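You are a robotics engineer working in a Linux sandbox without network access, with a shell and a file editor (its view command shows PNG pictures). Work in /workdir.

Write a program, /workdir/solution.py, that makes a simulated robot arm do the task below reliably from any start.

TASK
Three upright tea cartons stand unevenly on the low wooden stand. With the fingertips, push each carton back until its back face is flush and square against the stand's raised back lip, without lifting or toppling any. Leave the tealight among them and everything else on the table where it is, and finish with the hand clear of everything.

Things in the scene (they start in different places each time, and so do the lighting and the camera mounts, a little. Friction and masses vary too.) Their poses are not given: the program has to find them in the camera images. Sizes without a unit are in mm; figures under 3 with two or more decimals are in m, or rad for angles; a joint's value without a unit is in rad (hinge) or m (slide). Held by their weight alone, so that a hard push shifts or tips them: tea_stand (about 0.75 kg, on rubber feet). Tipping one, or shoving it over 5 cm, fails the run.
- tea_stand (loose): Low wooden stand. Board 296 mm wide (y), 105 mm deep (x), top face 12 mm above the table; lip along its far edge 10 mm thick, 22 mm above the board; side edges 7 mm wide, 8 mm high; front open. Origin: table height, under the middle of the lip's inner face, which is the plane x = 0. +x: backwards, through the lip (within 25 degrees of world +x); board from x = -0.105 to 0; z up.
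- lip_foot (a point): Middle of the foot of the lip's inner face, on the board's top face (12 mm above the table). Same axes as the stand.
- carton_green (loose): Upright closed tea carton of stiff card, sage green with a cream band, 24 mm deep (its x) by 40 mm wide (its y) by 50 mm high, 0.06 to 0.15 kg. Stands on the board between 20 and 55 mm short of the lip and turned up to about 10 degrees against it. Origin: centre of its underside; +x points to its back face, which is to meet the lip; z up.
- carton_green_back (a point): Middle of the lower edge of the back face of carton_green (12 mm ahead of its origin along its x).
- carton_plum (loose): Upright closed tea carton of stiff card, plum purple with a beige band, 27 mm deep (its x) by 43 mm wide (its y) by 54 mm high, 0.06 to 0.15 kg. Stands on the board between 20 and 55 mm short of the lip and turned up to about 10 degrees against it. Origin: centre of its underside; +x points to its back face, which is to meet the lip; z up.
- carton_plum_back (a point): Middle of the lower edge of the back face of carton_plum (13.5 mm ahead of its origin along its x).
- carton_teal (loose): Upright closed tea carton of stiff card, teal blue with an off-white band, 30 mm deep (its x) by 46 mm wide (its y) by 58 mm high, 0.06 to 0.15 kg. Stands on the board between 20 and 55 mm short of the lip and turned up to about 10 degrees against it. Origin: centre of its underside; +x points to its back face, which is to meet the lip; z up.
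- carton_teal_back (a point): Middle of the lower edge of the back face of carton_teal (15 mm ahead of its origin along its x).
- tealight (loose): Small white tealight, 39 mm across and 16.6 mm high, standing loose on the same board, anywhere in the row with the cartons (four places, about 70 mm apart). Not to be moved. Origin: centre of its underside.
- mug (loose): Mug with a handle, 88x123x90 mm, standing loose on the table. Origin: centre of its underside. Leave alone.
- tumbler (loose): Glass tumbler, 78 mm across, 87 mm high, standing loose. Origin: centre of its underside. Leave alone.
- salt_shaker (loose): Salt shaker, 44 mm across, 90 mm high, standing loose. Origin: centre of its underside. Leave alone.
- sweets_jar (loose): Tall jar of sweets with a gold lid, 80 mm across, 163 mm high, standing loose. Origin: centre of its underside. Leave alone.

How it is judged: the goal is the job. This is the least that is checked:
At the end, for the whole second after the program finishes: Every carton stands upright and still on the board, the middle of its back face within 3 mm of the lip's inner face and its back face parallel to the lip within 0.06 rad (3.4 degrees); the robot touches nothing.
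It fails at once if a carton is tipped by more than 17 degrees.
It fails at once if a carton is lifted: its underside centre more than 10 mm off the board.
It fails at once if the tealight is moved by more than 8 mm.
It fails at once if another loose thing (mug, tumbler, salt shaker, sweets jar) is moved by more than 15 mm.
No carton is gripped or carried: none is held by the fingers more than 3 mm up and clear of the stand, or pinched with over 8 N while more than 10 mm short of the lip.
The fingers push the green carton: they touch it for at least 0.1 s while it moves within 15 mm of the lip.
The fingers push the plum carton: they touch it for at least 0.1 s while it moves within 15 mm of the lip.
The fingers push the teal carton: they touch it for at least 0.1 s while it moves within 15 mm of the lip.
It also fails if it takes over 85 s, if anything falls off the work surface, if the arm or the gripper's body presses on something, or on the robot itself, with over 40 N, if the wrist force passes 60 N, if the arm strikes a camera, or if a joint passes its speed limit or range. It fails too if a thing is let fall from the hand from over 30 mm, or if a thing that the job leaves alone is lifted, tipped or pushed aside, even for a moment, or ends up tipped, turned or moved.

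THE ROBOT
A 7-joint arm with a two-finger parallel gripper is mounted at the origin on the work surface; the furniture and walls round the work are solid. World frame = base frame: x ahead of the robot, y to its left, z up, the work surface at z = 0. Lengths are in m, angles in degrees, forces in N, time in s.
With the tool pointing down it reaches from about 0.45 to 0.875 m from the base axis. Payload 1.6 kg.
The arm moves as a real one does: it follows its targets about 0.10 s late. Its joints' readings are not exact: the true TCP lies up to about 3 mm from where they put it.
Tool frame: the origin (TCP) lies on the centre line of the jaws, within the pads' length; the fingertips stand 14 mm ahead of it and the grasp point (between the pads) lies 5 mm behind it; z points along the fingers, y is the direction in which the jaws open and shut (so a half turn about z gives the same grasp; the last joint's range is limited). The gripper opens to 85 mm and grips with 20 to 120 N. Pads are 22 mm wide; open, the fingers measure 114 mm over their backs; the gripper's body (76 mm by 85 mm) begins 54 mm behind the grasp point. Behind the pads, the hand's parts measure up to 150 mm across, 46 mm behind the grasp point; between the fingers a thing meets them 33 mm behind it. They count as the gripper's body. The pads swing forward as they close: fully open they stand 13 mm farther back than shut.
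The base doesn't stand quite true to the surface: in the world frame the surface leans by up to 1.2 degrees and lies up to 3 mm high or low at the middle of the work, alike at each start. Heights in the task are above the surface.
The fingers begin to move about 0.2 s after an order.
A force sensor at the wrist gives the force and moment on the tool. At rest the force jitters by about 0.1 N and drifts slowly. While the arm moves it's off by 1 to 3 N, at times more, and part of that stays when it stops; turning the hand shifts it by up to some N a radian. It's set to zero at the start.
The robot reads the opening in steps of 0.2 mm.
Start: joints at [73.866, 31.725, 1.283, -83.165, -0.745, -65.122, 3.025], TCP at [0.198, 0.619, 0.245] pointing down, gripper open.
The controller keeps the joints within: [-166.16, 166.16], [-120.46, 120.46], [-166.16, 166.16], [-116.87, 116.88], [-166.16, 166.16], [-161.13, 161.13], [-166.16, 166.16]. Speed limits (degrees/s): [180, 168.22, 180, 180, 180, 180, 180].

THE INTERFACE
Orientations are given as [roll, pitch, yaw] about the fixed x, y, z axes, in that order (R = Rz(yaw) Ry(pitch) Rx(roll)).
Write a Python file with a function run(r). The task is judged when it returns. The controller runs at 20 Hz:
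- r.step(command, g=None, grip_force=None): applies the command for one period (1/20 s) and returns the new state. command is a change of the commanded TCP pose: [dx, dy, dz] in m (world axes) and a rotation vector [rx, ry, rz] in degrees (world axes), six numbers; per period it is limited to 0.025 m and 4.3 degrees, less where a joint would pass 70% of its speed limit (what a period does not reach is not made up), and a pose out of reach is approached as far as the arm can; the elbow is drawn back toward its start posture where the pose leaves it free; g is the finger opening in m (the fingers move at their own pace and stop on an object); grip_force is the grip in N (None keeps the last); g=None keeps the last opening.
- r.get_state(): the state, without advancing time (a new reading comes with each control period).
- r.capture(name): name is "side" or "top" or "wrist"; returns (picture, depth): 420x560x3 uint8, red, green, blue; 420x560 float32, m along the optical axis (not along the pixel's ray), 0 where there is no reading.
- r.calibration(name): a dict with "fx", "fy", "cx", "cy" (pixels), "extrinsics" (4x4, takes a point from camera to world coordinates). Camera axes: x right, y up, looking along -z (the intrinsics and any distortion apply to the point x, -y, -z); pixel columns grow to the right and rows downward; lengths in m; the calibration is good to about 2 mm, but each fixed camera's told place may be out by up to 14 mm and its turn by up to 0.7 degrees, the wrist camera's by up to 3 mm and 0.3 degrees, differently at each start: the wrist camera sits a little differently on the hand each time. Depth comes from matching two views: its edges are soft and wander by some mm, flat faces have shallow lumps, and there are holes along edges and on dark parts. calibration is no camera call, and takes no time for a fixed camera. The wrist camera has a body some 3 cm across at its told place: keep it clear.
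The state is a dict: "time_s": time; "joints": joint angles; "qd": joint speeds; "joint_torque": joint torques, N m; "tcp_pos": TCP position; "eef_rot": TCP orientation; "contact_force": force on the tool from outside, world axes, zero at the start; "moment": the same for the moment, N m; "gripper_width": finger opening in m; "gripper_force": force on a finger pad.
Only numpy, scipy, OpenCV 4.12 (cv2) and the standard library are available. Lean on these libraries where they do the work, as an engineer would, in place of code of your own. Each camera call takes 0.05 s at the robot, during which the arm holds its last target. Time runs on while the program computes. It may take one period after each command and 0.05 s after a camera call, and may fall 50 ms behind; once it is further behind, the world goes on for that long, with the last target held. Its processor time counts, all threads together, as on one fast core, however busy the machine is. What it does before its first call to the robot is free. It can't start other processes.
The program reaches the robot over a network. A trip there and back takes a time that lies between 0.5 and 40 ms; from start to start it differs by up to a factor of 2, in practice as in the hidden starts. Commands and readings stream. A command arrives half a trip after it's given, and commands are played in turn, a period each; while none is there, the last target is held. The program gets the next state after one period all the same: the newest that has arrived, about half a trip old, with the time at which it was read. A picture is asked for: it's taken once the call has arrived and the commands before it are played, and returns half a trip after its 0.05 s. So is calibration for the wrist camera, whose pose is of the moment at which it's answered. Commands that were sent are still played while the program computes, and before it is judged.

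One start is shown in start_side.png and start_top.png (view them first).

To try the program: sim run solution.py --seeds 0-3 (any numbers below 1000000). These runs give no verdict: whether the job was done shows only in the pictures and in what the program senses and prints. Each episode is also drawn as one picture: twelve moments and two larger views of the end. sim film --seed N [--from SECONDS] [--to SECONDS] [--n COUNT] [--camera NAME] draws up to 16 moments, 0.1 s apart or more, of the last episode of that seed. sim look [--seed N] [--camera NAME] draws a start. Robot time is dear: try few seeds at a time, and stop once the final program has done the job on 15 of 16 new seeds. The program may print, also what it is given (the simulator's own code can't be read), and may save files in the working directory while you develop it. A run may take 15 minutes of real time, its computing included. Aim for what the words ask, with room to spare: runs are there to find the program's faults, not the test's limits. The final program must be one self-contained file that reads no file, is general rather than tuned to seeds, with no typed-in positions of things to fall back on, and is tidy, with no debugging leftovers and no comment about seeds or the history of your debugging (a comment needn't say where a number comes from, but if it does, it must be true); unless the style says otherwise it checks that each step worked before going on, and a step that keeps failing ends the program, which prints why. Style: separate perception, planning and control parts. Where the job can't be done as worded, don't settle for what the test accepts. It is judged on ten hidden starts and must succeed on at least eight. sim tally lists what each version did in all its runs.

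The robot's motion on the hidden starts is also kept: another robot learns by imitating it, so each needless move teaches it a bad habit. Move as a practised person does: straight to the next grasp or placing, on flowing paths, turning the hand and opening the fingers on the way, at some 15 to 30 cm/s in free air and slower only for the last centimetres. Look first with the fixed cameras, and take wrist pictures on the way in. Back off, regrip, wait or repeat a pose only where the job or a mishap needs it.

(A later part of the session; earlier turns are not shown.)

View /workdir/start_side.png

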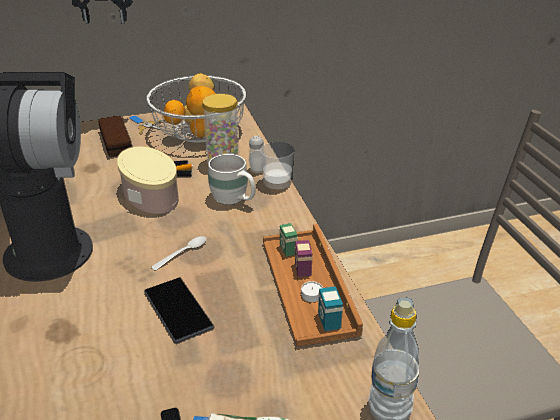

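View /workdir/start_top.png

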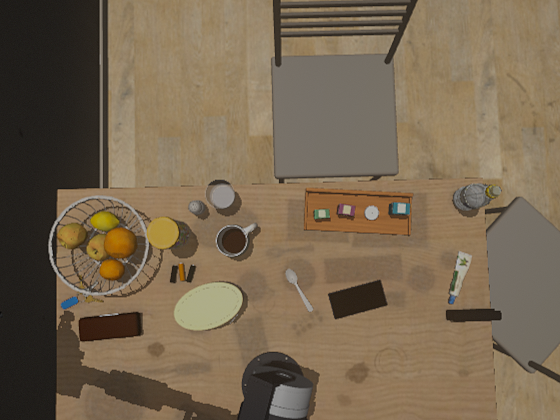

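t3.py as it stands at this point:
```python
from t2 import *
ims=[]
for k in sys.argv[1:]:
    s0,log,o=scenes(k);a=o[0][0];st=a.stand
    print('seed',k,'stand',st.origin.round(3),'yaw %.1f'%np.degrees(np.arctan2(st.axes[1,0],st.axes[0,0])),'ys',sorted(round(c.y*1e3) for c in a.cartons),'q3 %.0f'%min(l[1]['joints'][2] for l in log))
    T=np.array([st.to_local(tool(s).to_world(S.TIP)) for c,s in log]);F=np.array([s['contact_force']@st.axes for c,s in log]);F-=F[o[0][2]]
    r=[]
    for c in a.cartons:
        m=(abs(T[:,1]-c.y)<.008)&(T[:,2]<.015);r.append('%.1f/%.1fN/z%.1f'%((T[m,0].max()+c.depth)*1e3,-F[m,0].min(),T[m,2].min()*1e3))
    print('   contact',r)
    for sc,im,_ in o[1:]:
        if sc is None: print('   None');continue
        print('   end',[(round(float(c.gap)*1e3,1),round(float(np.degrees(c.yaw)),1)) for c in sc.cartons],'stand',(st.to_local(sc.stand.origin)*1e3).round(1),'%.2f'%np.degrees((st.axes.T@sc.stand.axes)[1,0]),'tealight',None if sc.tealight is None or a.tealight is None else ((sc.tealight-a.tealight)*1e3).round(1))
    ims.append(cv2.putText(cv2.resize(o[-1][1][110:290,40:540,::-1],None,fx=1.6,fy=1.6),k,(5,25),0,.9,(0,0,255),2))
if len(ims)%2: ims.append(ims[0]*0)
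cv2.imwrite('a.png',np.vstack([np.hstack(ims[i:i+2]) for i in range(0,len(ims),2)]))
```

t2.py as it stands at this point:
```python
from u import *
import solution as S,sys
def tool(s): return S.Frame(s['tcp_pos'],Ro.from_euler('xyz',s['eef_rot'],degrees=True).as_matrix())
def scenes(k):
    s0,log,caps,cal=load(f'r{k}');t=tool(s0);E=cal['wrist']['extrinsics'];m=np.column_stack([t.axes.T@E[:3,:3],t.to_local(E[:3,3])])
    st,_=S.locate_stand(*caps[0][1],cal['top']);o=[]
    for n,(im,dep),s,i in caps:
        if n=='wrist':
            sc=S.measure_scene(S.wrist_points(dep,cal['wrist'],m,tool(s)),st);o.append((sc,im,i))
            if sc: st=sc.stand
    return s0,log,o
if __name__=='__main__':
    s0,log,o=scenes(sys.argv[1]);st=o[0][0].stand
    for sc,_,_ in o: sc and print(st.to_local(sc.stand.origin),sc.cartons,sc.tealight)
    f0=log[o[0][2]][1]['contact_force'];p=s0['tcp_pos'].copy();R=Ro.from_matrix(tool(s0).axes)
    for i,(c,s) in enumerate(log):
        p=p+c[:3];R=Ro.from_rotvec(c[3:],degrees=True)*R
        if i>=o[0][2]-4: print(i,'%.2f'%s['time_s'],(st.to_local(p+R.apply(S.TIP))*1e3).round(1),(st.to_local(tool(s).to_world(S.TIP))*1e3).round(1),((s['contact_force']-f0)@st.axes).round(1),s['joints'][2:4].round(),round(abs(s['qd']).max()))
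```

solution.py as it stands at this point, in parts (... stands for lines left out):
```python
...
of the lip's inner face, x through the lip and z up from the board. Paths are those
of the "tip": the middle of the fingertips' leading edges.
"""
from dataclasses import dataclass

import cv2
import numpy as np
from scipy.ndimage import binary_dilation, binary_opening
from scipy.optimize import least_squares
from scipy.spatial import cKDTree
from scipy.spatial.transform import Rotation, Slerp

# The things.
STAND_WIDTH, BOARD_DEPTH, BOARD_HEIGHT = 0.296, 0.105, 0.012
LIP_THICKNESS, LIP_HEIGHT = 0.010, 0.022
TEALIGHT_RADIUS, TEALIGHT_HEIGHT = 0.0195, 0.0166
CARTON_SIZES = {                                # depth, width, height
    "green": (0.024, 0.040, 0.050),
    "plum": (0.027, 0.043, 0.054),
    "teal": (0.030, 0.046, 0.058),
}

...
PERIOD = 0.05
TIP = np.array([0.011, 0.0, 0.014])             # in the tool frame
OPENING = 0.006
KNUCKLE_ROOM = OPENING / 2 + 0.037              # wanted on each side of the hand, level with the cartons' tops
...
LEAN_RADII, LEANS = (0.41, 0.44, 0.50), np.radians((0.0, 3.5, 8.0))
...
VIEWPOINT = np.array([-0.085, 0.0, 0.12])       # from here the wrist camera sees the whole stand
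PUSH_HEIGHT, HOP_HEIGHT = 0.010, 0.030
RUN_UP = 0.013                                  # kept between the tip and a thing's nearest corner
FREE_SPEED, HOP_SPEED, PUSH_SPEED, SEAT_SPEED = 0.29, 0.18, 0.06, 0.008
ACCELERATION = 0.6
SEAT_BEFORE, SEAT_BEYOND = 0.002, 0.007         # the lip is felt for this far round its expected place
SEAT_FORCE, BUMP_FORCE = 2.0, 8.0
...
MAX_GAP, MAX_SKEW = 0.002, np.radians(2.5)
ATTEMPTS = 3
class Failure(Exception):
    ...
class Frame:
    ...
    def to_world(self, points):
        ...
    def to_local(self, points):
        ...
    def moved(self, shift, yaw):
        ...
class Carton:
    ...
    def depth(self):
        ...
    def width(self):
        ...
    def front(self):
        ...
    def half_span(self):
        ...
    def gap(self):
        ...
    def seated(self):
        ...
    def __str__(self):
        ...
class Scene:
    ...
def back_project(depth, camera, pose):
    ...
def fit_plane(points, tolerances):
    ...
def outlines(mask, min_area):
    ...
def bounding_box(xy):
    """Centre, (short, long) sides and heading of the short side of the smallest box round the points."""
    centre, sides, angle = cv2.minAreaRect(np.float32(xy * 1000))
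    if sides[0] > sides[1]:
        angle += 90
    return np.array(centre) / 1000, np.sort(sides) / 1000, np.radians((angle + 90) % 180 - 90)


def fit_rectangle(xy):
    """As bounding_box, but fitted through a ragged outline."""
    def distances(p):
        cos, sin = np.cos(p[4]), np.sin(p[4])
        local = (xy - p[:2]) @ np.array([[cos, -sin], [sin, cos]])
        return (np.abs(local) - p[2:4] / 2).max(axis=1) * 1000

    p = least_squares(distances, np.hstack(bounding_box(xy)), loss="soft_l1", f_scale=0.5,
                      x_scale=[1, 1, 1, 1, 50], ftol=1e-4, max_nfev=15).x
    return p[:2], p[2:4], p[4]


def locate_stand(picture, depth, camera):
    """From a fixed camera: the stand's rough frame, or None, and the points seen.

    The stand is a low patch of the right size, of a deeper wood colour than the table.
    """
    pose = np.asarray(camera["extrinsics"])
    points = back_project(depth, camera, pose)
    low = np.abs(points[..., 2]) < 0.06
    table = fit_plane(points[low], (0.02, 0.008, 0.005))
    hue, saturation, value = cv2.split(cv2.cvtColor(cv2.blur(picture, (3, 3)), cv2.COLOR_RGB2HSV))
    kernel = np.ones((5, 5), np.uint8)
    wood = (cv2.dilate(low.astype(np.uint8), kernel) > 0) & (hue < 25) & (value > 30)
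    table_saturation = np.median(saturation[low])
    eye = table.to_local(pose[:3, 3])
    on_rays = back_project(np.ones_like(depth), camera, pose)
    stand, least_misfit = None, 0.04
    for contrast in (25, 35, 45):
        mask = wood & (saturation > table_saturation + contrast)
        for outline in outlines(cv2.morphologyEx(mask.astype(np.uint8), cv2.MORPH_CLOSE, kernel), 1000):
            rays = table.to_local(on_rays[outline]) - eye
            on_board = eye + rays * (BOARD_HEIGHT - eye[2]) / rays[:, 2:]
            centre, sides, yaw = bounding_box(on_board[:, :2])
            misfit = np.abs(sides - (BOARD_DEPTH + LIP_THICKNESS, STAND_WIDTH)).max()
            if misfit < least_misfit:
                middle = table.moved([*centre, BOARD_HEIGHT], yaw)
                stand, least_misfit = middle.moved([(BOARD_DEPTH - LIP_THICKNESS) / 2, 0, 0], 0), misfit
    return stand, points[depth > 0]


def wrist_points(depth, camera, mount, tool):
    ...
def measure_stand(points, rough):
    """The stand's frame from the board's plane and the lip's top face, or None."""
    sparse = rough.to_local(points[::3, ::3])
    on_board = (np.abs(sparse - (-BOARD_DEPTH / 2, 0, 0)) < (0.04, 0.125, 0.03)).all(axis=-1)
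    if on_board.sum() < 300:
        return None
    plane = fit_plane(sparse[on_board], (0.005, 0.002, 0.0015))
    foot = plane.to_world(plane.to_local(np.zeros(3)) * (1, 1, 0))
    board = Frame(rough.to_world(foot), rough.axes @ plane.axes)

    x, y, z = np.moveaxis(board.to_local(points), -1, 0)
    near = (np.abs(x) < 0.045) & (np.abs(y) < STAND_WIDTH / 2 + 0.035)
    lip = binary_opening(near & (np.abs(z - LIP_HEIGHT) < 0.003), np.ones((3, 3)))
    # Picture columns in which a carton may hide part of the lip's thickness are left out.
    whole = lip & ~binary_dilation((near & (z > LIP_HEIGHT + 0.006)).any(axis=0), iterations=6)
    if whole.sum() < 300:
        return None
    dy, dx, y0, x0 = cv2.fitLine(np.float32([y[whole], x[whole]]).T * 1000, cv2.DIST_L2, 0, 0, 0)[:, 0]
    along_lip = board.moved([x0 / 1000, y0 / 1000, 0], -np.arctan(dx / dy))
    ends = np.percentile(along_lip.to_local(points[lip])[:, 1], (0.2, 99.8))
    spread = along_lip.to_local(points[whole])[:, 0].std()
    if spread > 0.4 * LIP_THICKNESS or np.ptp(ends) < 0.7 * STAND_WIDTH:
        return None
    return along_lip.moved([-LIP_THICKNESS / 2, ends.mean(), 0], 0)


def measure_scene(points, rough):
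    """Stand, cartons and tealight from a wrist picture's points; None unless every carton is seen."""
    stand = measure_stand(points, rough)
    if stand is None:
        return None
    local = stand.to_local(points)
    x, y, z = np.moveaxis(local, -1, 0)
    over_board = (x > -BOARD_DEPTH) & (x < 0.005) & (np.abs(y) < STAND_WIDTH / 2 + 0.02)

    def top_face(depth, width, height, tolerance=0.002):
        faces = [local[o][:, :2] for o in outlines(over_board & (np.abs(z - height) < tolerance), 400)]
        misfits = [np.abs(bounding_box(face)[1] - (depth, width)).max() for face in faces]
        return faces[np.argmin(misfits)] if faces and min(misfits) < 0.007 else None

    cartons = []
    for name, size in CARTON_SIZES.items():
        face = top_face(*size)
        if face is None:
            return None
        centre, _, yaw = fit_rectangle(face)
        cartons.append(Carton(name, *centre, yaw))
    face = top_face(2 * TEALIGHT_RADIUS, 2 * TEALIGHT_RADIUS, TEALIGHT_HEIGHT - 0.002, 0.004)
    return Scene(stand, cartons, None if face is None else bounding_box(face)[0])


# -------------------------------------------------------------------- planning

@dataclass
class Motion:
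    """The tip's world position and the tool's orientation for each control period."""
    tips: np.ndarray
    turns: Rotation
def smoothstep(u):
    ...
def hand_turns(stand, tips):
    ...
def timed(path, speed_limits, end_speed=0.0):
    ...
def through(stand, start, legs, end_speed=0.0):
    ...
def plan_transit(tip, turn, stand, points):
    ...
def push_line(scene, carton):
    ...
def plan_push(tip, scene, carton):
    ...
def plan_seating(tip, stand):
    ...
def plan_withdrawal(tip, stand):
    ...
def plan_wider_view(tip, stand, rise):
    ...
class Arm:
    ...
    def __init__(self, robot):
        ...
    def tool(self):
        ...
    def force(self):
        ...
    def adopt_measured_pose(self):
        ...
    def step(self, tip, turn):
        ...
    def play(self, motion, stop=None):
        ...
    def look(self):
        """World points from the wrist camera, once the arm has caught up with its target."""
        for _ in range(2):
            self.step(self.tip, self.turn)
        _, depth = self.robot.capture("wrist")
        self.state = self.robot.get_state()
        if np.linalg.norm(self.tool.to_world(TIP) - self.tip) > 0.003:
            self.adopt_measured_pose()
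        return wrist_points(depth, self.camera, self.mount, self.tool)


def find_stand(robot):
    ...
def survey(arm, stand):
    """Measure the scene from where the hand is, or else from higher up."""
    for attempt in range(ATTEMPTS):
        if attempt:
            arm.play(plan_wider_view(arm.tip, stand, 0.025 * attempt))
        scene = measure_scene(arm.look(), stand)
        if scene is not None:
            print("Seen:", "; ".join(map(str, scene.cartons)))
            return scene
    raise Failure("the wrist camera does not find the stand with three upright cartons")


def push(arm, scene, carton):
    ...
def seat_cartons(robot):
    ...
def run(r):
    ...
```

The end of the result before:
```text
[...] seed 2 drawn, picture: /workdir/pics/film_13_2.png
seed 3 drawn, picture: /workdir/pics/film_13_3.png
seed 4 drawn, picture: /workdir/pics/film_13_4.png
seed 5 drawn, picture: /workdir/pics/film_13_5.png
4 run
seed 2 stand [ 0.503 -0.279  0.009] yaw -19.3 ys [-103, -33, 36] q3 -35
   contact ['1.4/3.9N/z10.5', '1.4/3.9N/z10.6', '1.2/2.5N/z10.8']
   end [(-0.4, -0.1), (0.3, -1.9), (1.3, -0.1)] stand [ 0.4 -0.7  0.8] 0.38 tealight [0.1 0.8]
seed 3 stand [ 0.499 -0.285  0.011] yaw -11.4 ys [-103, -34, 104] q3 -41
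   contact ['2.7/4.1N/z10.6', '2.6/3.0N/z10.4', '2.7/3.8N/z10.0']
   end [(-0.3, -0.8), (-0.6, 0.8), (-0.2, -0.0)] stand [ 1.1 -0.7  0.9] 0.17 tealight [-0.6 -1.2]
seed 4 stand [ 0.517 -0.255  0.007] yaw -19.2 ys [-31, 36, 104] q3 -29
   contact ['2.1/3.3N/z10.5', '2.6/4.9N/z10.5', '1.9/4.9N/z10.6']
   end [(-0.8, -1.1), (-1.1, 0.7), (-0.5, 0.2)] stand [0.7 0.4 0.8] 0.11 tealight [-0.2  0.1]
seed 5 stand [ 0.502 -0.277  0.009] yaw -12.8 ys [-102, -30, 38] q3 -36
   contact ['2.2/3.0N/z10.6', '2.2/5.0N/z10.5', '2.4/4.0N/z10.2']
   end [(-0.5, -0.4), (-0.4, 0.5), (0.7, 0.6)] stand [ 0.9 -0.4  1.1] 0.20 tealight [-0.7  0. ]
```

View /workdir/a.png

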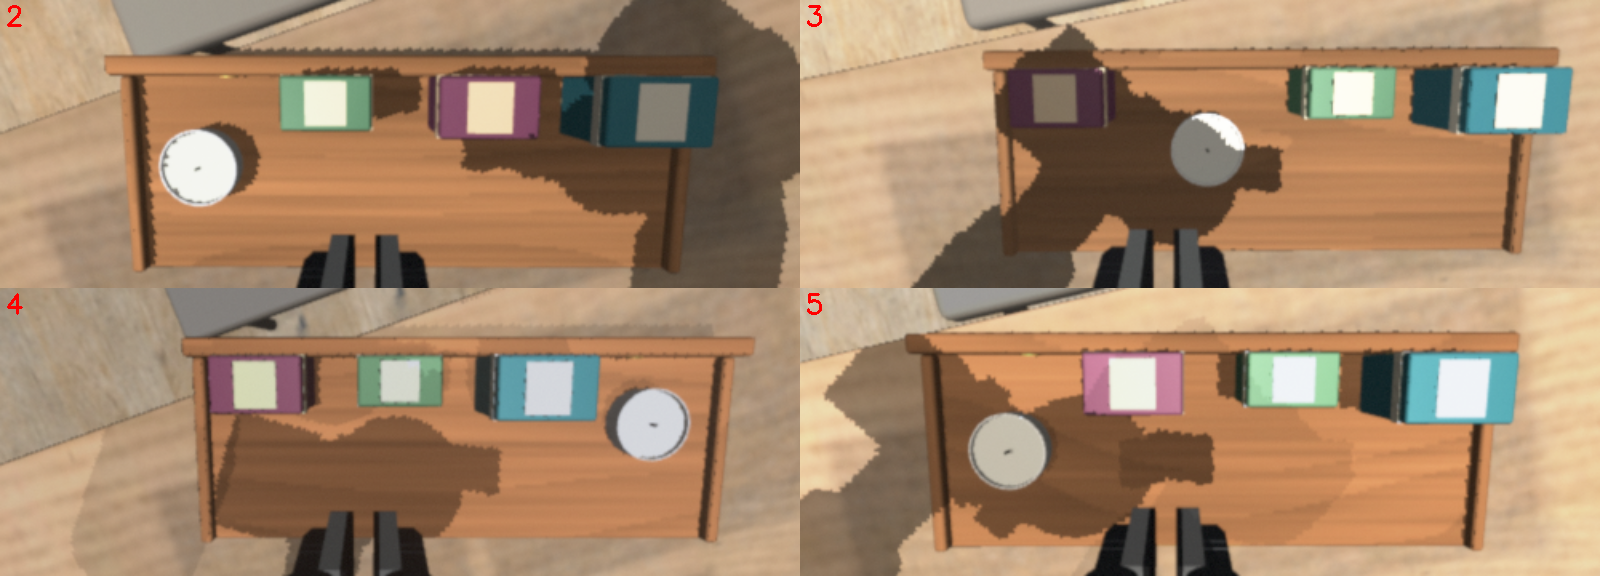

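```bash
cd /workdir; cat > t4.py <<'E'
from t2 import *
rows=[]
for k in sys.argv[1:]:
    s0,log,o=scenes(k);a=o[0][0];st=a.stand
    T=np.array([st.to_local(tool(s).to_world(S.TIP)) for c,s in log]);F=np.array([s['contact_force']@st.axes for c,s in log]);i=o[0][2];F-=F[i-2:i+3].mean(0)
    im=np.full((260,1600,3),255,np.uint8)
    for f in range(-6,4): im[80-25*f]=(0 if f==0 else 220)
    t=np.arange(len(T)-i)*7
    for j,c in ((0,(0,0,255)),(1,(0,190,0)),(2,(255,0,0))): cv2.polylines(im,[np.int32(np.c_[t,80-25*F[i:,j]])],False,c,1,cv2.LINE_AA)
    cv2.polylines(im,[np.int32(np.c_[t,-T[i:,0]*2500])],False,(0,0,0),1,cv2.LINE_AA)
    cv2.putText(im,k+' '+' '.join(c.name for c in sorted(a.cartons,key=lambda c:c.y)),(5,20),0,.6,(0,0,0));im[-1]=0
    rows.append(im)
cv2.imwrite('b.png',np.vstack(rows))
E
python3 t4.py 2 3 4 5; sim film --seed 2 --from 5.3 --to 9.8 --n 16 --camera wrist
```

View /workdir/b.png

```text
picture: /workdir/pics/part_0_2.png
```

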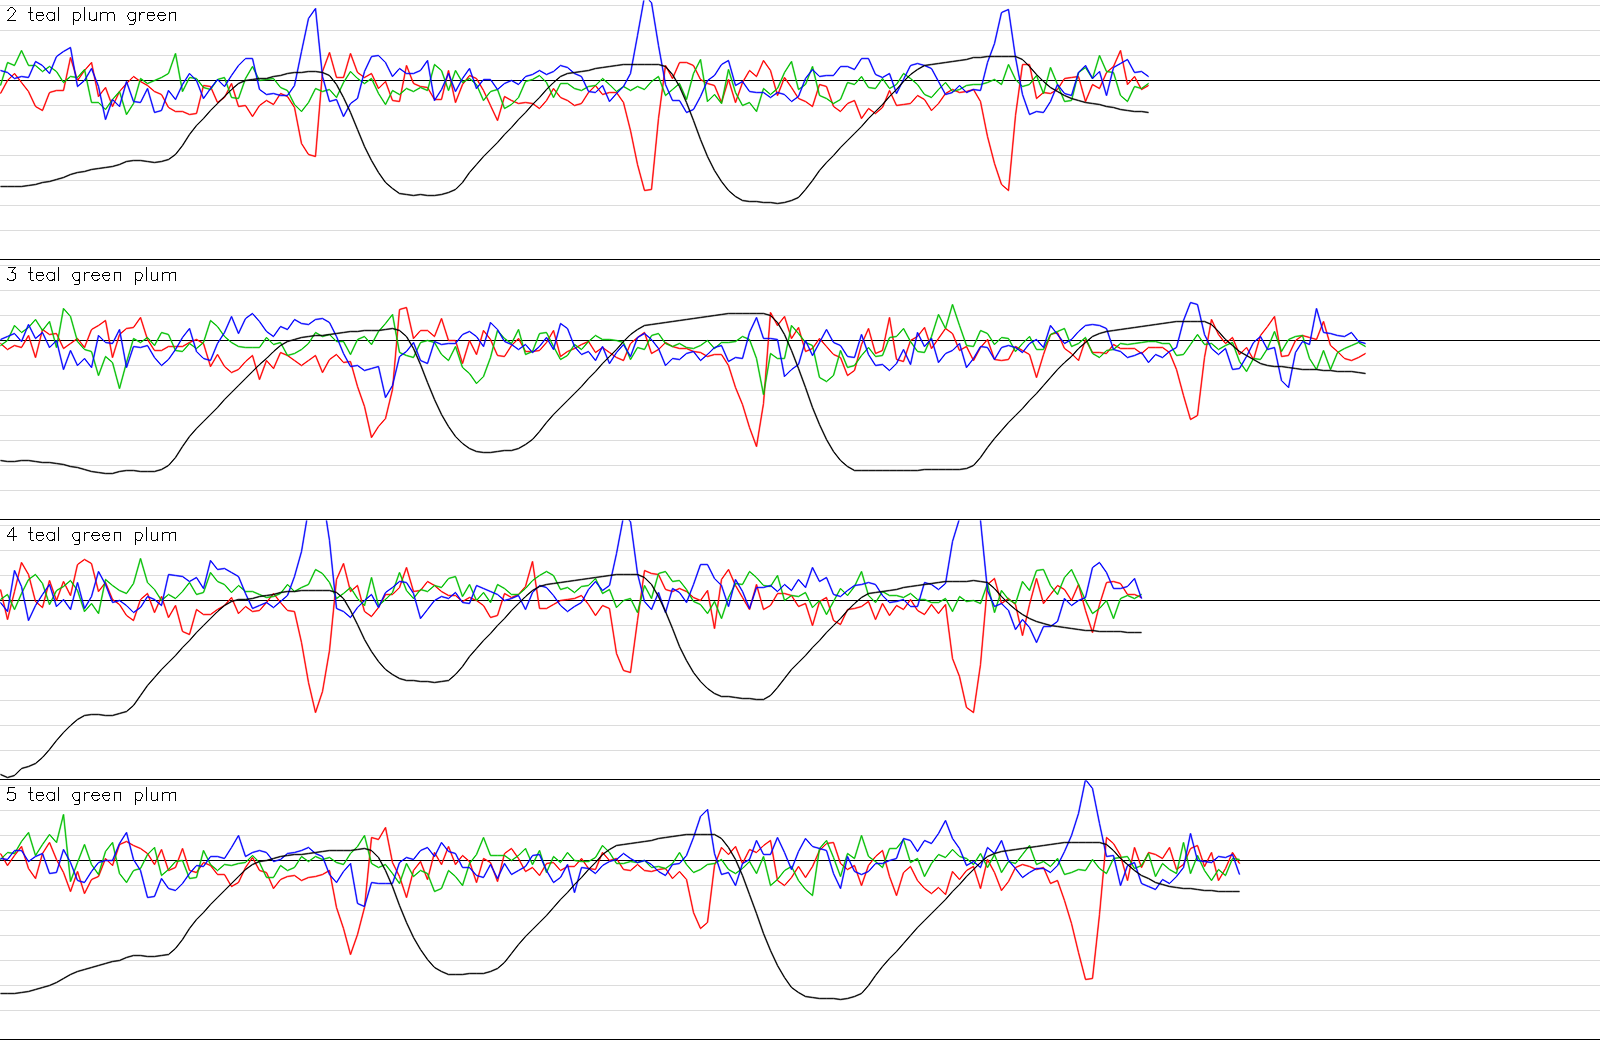

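View /workdir/pics/part_0_2.png

```bash
cd /workdir; python3 t2.py 2 | sed -n 28,58p; echo; python3 t2.py 5 | sed -n 38,64p
```

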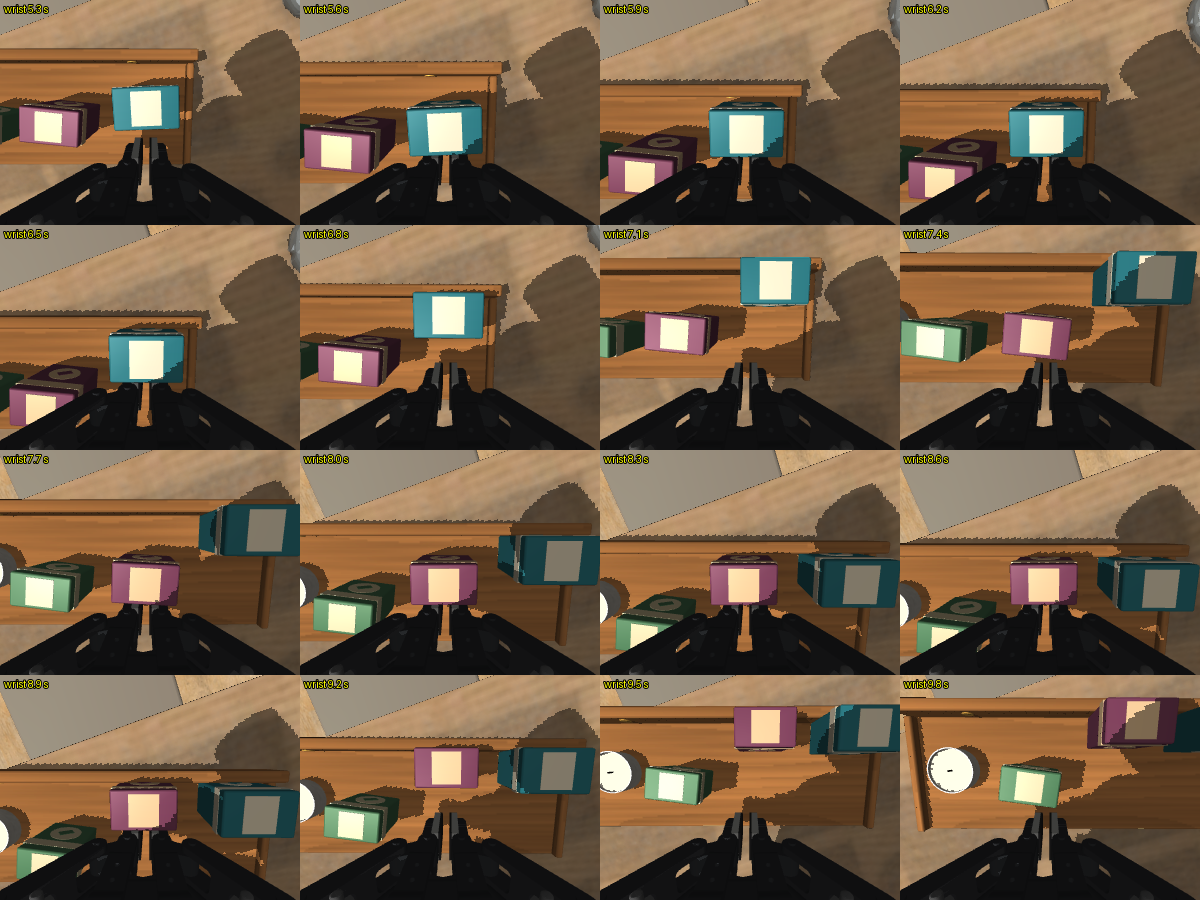

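```text
102 5.28 [ -64.7 -102.5   16.1] [ -64.7 -102.5   29.1] [ 0.3  0.1 -0.7] [ -17. -111.] 16
103 5.33 [ -63.2 -102.5   13. ] [ -64.9 -102.2   22.4] [ 0.1  0.2 -1.7] [ -16. -111.] 12
104 5.38 [ -60.6 -102.5   11. ] [ -64.6 -102.    17.4] [-0.   0.3 -1.6] [ -16. -111.] 8
105 5.43 [ -56.8 -102.5   10.1] [ -63.9 -101.7   13.8] [-0.6  0.5 -0.8] [ -16. -111.] 7
106 5.48 [ -53.5 -102.5   10. ] [ -61.8 -101.7   11.8] [-0.7  1.3 -1.2] [ -16. -111.] 7
107 5.53 [ -50.5 -102.5   10. ] [ -58.1 -102.7   11.1] [-0.7 -0.3 -0.6] [ -16. -110.] 9
108 5.58 [ -47.6 -102.5   10. ] [ -53.9 -102.8   11. ] [-0.8  0.3 -0.1] [ -16. -110.] 9
109 5.63 [ -44.6 -102.5   10. ] [ -50.4 -102.2   11. ] [-0.8  0.3 -0.4] [ -16. -109.] 8
110 5.68 [ -41.6 -102.5   10. ] [ -47.3 -101.9   11.1] [ 0.3 -0.1 -1.1] [ -16. -109.] 8
111 5.73 [ -38.7 -102.5   10. ] [ -44.4 -101.9   11.2] [ 0.3 -0.2 -0.7] [ -16. -108.] 8
112 5.78 [ -35.7 -102.5   10. ] [ -41.5 -102.    11.2] [-0.3  0.2 -0.4] [ -16. -108.] 8
113 5.83 [ -33.1 -102.5   10. ] [ -38.5 -102.    11.2] [-0.1  0.3 -0.6] [ -16. -108.] 8
114 5.88 [ -32.  -102.5   10. ] [ -35.7 -102.    11.1] [ 0.4 -0.5 -0.2] [ -16. -107.] 7
115 5.93 [ -31.6 -102.5   10. ] [ -33.5 -102.    11. ] [-0.5 -0.5  0.2] [ -16. -107.] 5
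116 5.98 [ -31.2 -102.5   10. ] [ -32.3 -102.    10.8] [-0.5  0.3  0.5] [ -16. -107.] 3
117 6.03 [ -30.8 -102.5   10. ] [ -31.8 -102.1   10.8] [-0.9  0.8  0.5] [ -16. -107.] 2
118 6.08 [ -30.4 -102.5   10. ] [ -31.6 -102.3   10.9] [-0.5  0.2 -0.8] [ -16. -107.] 2
119 6.13 [ -30.  -102.5   10. ] [ -31.2 -102.6   11.1] [-0.3  0.2 -0.9] [ -16. -107.] 2
120 6.18 [ -29.6 -102.5   10. ] [ -30.8 -102.6   11.2] [-0.4  0.3 -0.9] [ -16. -107.] 2
121 6.23 [ -29.2 -102.5   10. ] [ -30.2 -102.3   11.2] [ 0.  -0.1 -1. ] [ -16. -106.] 2
122 6.28 [ -28.8 -102.5   10. ] [ -29.6 -102.    11.2] [-0.1 -0.2 -1. ] [ -16. -106.] 2
123 6.33 [ -28.4 -102.5   10. ] [ -29.  -101.7   11.1] [-0.5 -0.8 -0.6] [ -16. -106.] 2
124 6.38 [ -28.  -102.5   10. ] [ -28.8 -101.6   11.1] [-2.  -1.   0.8] [ -16. -106.] 2
125 6.43 [ -28.7 -102.5   10.3] [ -28.8 -101.7   11. ] [-2.4 -0.7  2.1] [ -16. -106.] 1
126 6.48 [ -30.8 -102.5   11.1] [ -28.8 -101.7   10.9] [-2.5 -0.1  2.5] [ -16. -106.] 1
127 6.53 [ -34.2 -102.5   12.4] [ -29.  -101.7   10.9] [ 0.9 -0.2 -0.2] [ -16. -106.] 2
128 6.58 [ -39.  -102.5   14.3] [ -30.3 -101.6   11.1] [ 1.6 -0.2 -1.2] [ -15. -107.] 7
129 6.63 [ -45.2 -102.5   16.8] [ -33.7 -101.3   12. ] [ 0.6 -0.5 -1.2] [ -15. -107.] 11
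130 6.68 [ -52.7 -102.5   19.8] [ -38.8 -101.3   13.7] [ 0.6  0.1 -1.8] [ -15. -108.] 15
131 6.73 [ -60.1 -102.3   22.6] [ -45.1 -101.1   16.2] [ 1.6  0.5 -1.3] [ -15. -109.] 18
132 6.78 [ -65.9 -100.9   24.5] [ -52.  -100.8   19.3] [ 0.9  0.3 -1.1] [ -15. -109.] 19

113 5.83 [ -41.5 -102.1   10. ] [ -47.1 -101.5   11.2] [-0.8 -0.4  0.1] [ -16. -107.] 8
114 5.88 [ -38.6 -102.1   10. ] [ -44.2 -101.5   11.2] [-0.8 -0.2 -0. ] [ -16. -106.] 7
115 5.93 [ -35.6 -102.1   10. ] [ -41.3 -101.5   11.2] [-1.3 -0.2  0.4] [ -16. -106.] 7
116 5.98 [ -33.1 -102.1   10. ] [ -38.5 -101.5   11.1] [-1.2 -0.2  0.9] [ -16. -106.] 7
117 6.03 [ -32.  -102.1   10. ] [ -35.8 -101.7   11.1] [-0.6 -0.1  0.1] [ -16. -105.] 6
118 6.08 [ -31.6 -102.1   10. ] [ -33.8 -102.1   11. ] [-0.2  0.2  0.2] [ -16. -105.] 5
119 6.13 [ -31.2 -102.1   10. ] [ -32.8 -102.5   11. ] [-0.7 -0.1  0.3] [ -16. -105.] 4
120 6.18 [ -30.8 -102.1   10. ] [ -32.1 -102.3   10.9] [-0.8 -0.7  0.2] [ -16. -105.] 3
121 6.23 [ -30.4 -102.1   10. ] [ -31.4 -101.7   10.8] [-1.4 -0.7 -0.1] [ -15. -105.] 3
122 6.28 [ -30.  -102.1   10. ] [ -30.8 -101.1   10.7] [-1.  -0.2 -0.1] [ -15. -105.] 3
123 6.33 [ -29.6 -102.1   10. ] [ -30.3 -100.8   10.5] [-0.9 -0.4  0.2] [ -15. -105.] 3
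124 6.38 [ -29.2 -102.1   10. ] [ -30.  -100.7   10.4] [-0.9 -0.3  0.2] [ -15. -105.] 3
125 6.43 [ -28.8 -102.1   10. ] [ -29.7 -100.7   10.3] [-1.1  0.1  0.3] [ -15. -105.] 3
126 6.48 [ -28.4 -102.1   10. ] [ -29.4 -100.8   10.2] [-1.  -0.1  0.4] [ -15. -105.] 3
127 6.53 [ -28.  -102.1   10. ] [ -29.1 -100.9   10.2] [-0.9  0.1  0.2] [ -15. -105.] 3
128 6.58 [ -27.6 -102.1   10. ] [ -28.8 -100.9   10.2] [-0.8  0.   0.1] [ -15. -105.] 3
129 6.63 [ -27.2 -102.1   10. ] [ -28.3 -101.    10.3] [-0.7  0.1 -0.7] [ -15. -105.] 3
130 6.68 [ -26.8 -102.1   10. ] [ -28.2 -101.1   10.3] [-2.2 -0.1 -1. ] [ -14. -105.] 3
131 6.73 [ -26.4 -102.1   10. ] [ -28.1 -101.1   10.3] [-3.  -0.2 -0.5] [ -14. -105.] 3
132 6.78 [ -27.1 -102.1   10.3] [ -28.1 -101.1   10.3] [-4.   0.3 -0.2] [ -14. -105.] 3
133 6.83 [ -29.2 -102.1   11.1] [ -27.9 -101.1   10.4] [-3.2  0.5 -1.8] [ -14. -105.] 2
134 6.88 [ -32.7 -102.1   12.4] [ -27.6 -101.3   10.8] [-2.2  1.  -2. ] [ -14. -105.] 3
135 6.93 [ -37.5 -102.1   14.3] [ -28.4 -101.7   11.8] [ 0.6 -0.1 -1. ] [ -14. -105.] 6
136 6.98 [ -43.8 -102.1   16.7] [ -31.2 -101.9   13.2] [ 0.6 -0.3 -1. ] [ -14. -105.] 11
137 7.03 [ -51.4 -102.1   19.7] [ -36.2 -101.8   15. ] [ 1.1 -0.2 -1. ] [ -14. -106.] 15
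138 7.08 [ -58.9 -101.9   22.5] [ -42.8 -101.7   17.4] [-0.4 -0.6 -1. ] [ -14. -107.] 18
139 7.13 [ -64.9 -100.6   24.5] [ -50.1 -101.6   20.3] [-0.9 -1.  -0.2] [ -14. -108.] 19
```

```bash
cd /workdir; python3 - <<'E'
s=open('solution.py').read()
a=s.index('def fit_rectangle');b=s.index('def locate_stand')
s=s[:a]+'''def fit_top_face(picture, outline, xy, depth, width):
    """Centre and heading of a carton's top face, whose outline in the picture lies at xy.

    Depth edges are ragged, so the face's two long edges are matched to the colour picture.
    """
    centre, _, yaw = bounding_box(xy)
    to_pixels, _ = cv2.findHomography(xy, np.float64(outline[::-1]).T)
    shifts, yaws = np.linspace(-0.002, 0.002, 17), yaw + np.radians(np.linspace(-4, 4, 33))
    shift, turn, across, along = np.ix_(shifts, yaws, (-depth / 2, depth / 2),
                                        width * np.linspace(-0.45, 0.45, 16))

    def colours(offset):
        x = centre[0] + (shift + across + offset) * np.cos(turn) - along * np.sin(turn)
        y = centre[1] + (shift + across + offset) * np.sin(turn) + along * np.cos(turn)
        samples = np.stack([x, y], axis=-1).reshape(len(shifts) * len(yaws), -1, 2)
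        pixels = np.float32(cv2.perspectiveTransform(samples, to_pixels))
        return np.float32(cv2.remap(picture, pixels, None, cv2.INTER_LINEAR))

    contrast = np.linalg.norm(colours(0.0005) - colours(-0.0005), axis=-1).sum(axis=1)
    i, j = divmod(contrast.argmax(), len(yaws))
    return centre + shifts[i] * np.array([np.cos(yaws[j]), np.sin(yaws[j])]), yaws[j]


'''+s[b:]
s=s.replace("from scipy.optimize import least_squares\n","")
s=s.replace("def measure_scene(points, rough):","def measure_scene(picture, points, rough):").replace("from a wrist picture's points;","from a wrist picture;")
a=s.index('    def top_face');b=s.index('# -------------------------------------------------------------------- planning')
s=s[:a]+'''    def top_outline(depth, width, height, tolerance=0.002):
        found = outlines(over_board & (np.abs(z - height) < tolerance), 400)
        misfits = [np.abs(bounding_box(local[o][:, :2])[1] - (depth, width)).max() for o in found]
        return found[np.argmin(misfits)] if found and min(misfits) < 0.007 else None

    cartons = []
    for name, size in CARTON_SIZES.items():
        outline = top_outline(*size)
        if outline is None:
            return None
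        centre, yaw = fit_top_face(picture, outline, local[outline][:, :2], *size[:2])
        cartons.append(Carton(name, *centre, yaw))
    # The wax lies a little below the tealight's rim.
    outline = top_outline(TEALIGHT_WIDTH, TEALIGHT_WIDTH, TEALIGHT_HEIGHT - 0.002, 0.004)
    return Scene(stand, cartons, None if outline is None else bounding_box(local[outline][:, :2])[0])


'''+s[b:]
s=s.replace("TEALIGHT_RADIUS, TEALIGHT_HEIGHT = 0.0195","TEALIGHT_WIDTH, TEALIGHT_HEIGHT = 0.039")
s=s.replace('"""World points from the wrist camera, once','"""A wrist picture and its world points, once').replace('_, depth = self.robot.capture','picture, depth = self.robot.capture').replace("return wrist_points(depth, self","return picture, wrist_points(depth, self").replace("measure_scene(arm.look(), stand)","measure_scene(*arm.look(), stand)")
open('solution.py','w').write(s)
E
sed -i 's/S.measure_scene(S.wrist/S.measure_scene(im,S.wrist/' t2.py; python3 t3.py 0 1 2 3 4 5 | grep -v contact
cat > t5.py <<'E'
from t2 import *
rows=[]
for k in sys.argv[1:]:
    s0,log,caps,cal=load(f'r{k}');t=tool(s0);E=cal['wrist']['extrinsics'];m=np.column_stack([t.axes.T@E[:3,:3],t.to_local(E[:3,3])])
    o=scenes(k)[2];r=[]
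    for (n,(im,dep),s,i),(sc,_,_) in list(zip(caps[1:],o))[:2]:
        P=S.wrist_points(dep,cal['wrist'],m,tool(s));L=sc.stand.to_local(P)
        err=np.nanmean(S.back_project(dep,cal['wrist'],m)-tool(s).to_local(P),axis=(0,1))
        hs=[]
        for c in sc.cartons:
            q=(abs(L[...,0]-c.x)<.009)&(abs(L[...,1]-c.y)<.015);h=L[q][:,2]-S.CARTON_SIZES[c.name][2];hs.append('%.1f±%.1f'%(h.mean()*1e3,h.std()*1e3))
        print(k,hs,(err*1e3).round(1))
        h=cm(np.nan_to_num(L[...,2]),-.01,.06);h[dep==0]=0;r.append(cv2.resize(h[70:280],None,fx=1.4,fy=1.4))
    rows.append(np.hstack(r))
cv2.imwrite('b.png',np.vstack(rows))
E
python3 t5.py 2 3 4 5
```

View /workdir/b.png

```text
seed 0 stand [ 0.51  -0.282  0.01 ] yaw -20.2 ys [-103, -37, 39] q3 -33
   end [(1.6, 4.6), (0.0, -0.1), (-0.3, -0.0)] stand [-0.   0.8  0.5] -0.10 tealight [-0.4 -1.7]
   end [(1.7, -2.0), (2.4, 0.9), (-0.2, -0.3)] stand [-0.1  0.3  0.5] 0.07 tealight [ 0.3 -0.8]
   end [(1.9, -1.5), (2.8, -2.4), (-0.3, -0.3)] stand [-0.2  0.4  0.5] 0.15 tealight [ 0.6 -0.6]
seed 1 stand [ 0.508 -0.207  0.012] yaw -5.4 ys [-32, 31, 104] q3 -55
   end [(-0.3, 0.6), (1.7, -2.9), (-0.3, -0.2)] stand [0.2 0.2 1. ] 0.05 tealight [0.1 0.2]
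   end [(0.2, -0.1), (1.7, -2.6), (0.0, 0.2)] stand [ 0.7 -0.3  0.9] -0.04 tealight [ 0.6 -0. ]
   end [(1.3, -2.7), (1.5, -2.1), (-0.4, -0.1)] stand [-0.1  0.3  0.9] 0.06 tealight [0.2 0.6]
seed 2 stand [ 0.503 -0.279  0.009] yaw -19.3 ys [-103, -33, 37] q3 -35
   end [(-1.7, 3.6), (-1.5, 1.5), (1.3, -0.6)] stand [ 0.4 -0.7  0.8] 0.38 tealight [0.1 0.8]
seed 3 stand [ 0.499 -0.285  0.011] yaw -11.4 ys [-104, -34, 104] q3 -41
   end [(0.3, -0.5), (-2.1, 5.9), (0.4, -0.2)] stand [ 1.1 -0.7  0.9] 0.17 tealight [-0.6 -1.2]
seed 4 stand [ 0.517 -0.255  0.007] yaw -19.2 ys [-32, 36, 104] q3 -29
   end [(-0.4, -0.2), (-0.6, 0.3), (-0.3, -0.3)] stand [0.7 0.4 0.8] 0.11 tealight [-0.2  0.1]
seed 5 stand [ 0.502 -0.277  0.009] yaw -12.8 ys [-102, -31, 38] q3 -36
   end [(-0.6, -0.5), (-0.8, -0.7), (0.8, -0.4)] stand [ 0.9 -0.4  1.1] 0.20 tealight [-0.7  0. ]
2 ['0.2±0.7', '0.2±0.7', '0.2±0.7'] [-3.1  1.  -0. ]
2 ['0.1±0.7', '0.1±0.7', '0.2±0.7'] [-3.1  1.  -0. ]
3 ['0.2±0.7', '0.2±0.7', '0.2±0.7'] [-0.7  0.3 -0. ]
3 ['0.3±0.7', '0.2±0.7', '0.2±0.7'] [-0.8  0.3 -0. ]
4 ['-0.7±3.5', '-0.2±0.7', '-0.1±0.7'] [-0.3  0.4  0. ]
4 ['-0.1±0.7', '-0.2±0.7', '-0.2±0.7'] [-0.1  0.5  0. ]
5 ['0.1±0.7', '0.1±0.7', '0.2±0.7'] [1.3 1.3 0. ]
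5 ['-0.0±0.7', '-0.0±0.7', '-0.0±0.7'] [1.1 1.2 0. ]
```

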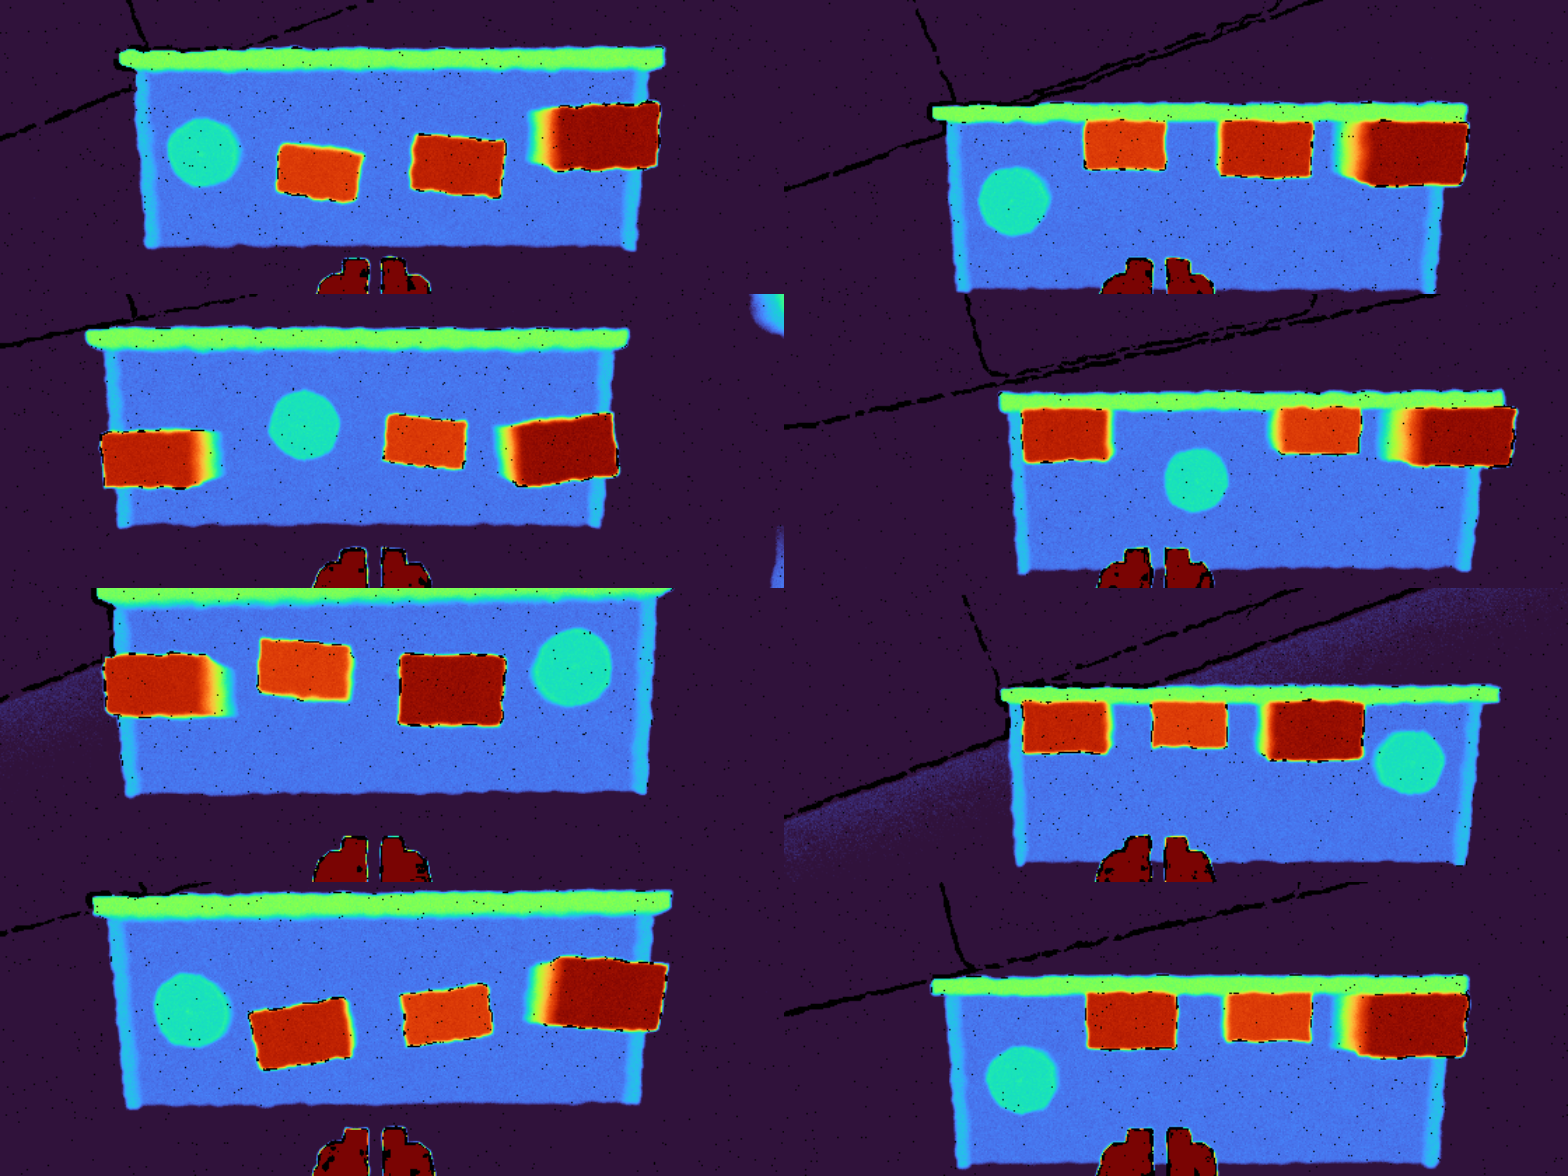

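```bash
cd /workdir; python3 - <<'E'
s=open('solution.py').read()
s=s.replace('''    shift, turn, across, along = np.ix_(shifts, yaws, (-depth / 2, depth / 2),
                                        width * np.linspace(-0.45, 0.45, 16))
''','''    ends = width * np.linspace(0.31, 0.46, 8)
    shift, turn, across, along = np.ix_(shifts, yaws, (-depth / 2, depth / 2), np.r_[-ends, ends])
''').replace("are matched to the colour picture.\n","are matched to the colour picture,\n    at their ends, clear of the label.\n")
s=s.replace('''    # Picture columns in which a carton may hide part of the lip's thickness are left out.
    whole = lip & ~binary_dilation((near & (z > LIP_HEIGHT + 0.006)).any(axis=0), iterations=6)
''','''    # Only picture columns that show the lip's whole thickness, and nothing else at its height, are used.
    thickness = np.where(lip, x, -1).max(axis=0) - np.where(lip, x, 1).min(axis=0)
    whole = lip & (np.abs(thickness - LIP_THICKNESS) < 0.0025)
''').replace("binary_dilation, ","")
open('solution.py','w').write(s)
E
python3 t3.py 0 1 2 3 4 5; python3 -c "
from t2 import *
cv2.imwrite('b.png',np.vstack([cv2.resize((255*(scenes(k)[2][-1][1][135:210,200:540,::-1]/255)**.7).astype(np.uint8),None,fx=5,fy=5,interpolation=cv2.INTER_CUBIC) for k in (2,3,5)]))"
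```

View /workdir/b.png

```text
seed 0 stand [ 0.51  -0.282  0.01 ] yaw -20.3 ys [-103, -37, 39] q3 -33
   contact ['1.8/4.4N/z9.5', '1.4/4.2N/z9.3', '2.2/4.2N/z9.6']
   end [(-0.0, 0.0), (0.5, -0.2), (-0.3, -0.1)] stand [0.2 0.8 0.5] 0.08 tealight [-0.3 -1.6]
   end [(-0.5, -1.2), (0.1, -0.3), (-0.3, -0.2)] stand [-0.1  0.3  0.5] 0.07 tealight [ 0.3 -0.8]
   end [(-0.5, -1.6), (0.2, -0.2), (-0.5, 0.2)] stand [-0.4  0.4  0.5] 0.04 tealight [ 0.5 -0.7]
seed 1 stand [ 0.508 -0.207  0.012] yaw -5.4 ys [-32, 31, 104] q3 -55
   contact ['3.0/5.1N/z9.5', '2.3/4.9N/z9.5', '2.6/5.5N/z9.2']
   end [(-0.6, 1.6), (-0.3, -0.1), (-0.1, 0.6)] stand [0.1 0.2 1. ] 0.07 tealight [0.2 0.2]
   end [(-0.2, 0.3), (-0.7, -1.4), (-0.1, 0.4)] stand [ 0.5 -0.3  0.9] 0.02 tealight [0.7 0.1]
   end [(-0.7, 1.5), (-0.7, -2.3), (-0.6, -0.1)] stand [-0.4  0.2  0.9] 0.05 tealight [0.5 0.7]
seed 2 stand [ 0.503 -0.279  0.009] yaw -19.4 ys [-103, -33, 36] q3 -35
   contact ['1.4/3.9N/z10.5', '1.4/3.9N/z10.6', '1.4/2.5N/z10.8']
   end [(-0.5, -0.1), (0.6, 0.1), (0.5, -0.1)] stand [ 0.2 -0.6  0.8] 0.16 tealight [-0.1  0.6]
seed 3 stand [ 0.499 -0.285  0.011] yaw -11.3 ys [-104, -34, 104] q3 -41
   contact ['2.6/4.1N/z10.6', '2.6/3.0N/z10.4', '2.6/3.8N/z10.0']
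   end [(-0.4, -0.5), (-0.3, 0.2), (0.2, -0.2)] stand [ 0.9 -0.6  0.9] 0.09 tealight [-0.4 -1.3]
seed 4 stand [ 0.517 -0.255  0.007] yaw -19.2 ys [-32, 36, 104] q3 -29
   contact ['2.2/3.3N/z10.5', '2.7/4.9N/z10.5', '1.9/4.9N/z10.6']
   None
seed 5 stand [ 0.502 -0.277  0.009] yaw -12.7 ys [-102, -30, 38] q3 -36
   contact ['2.1/3.0N/z10.6', '2.1/5.0N/z10.5', '2.1/4.0N/z10.2']
   end [(-0.3, -0.6), (-0.7, -0.6), (0.7, -0.3)] stand [ 0.8 -0.4  1.1] 0.05 tealight [-0.9 -0.1]
```

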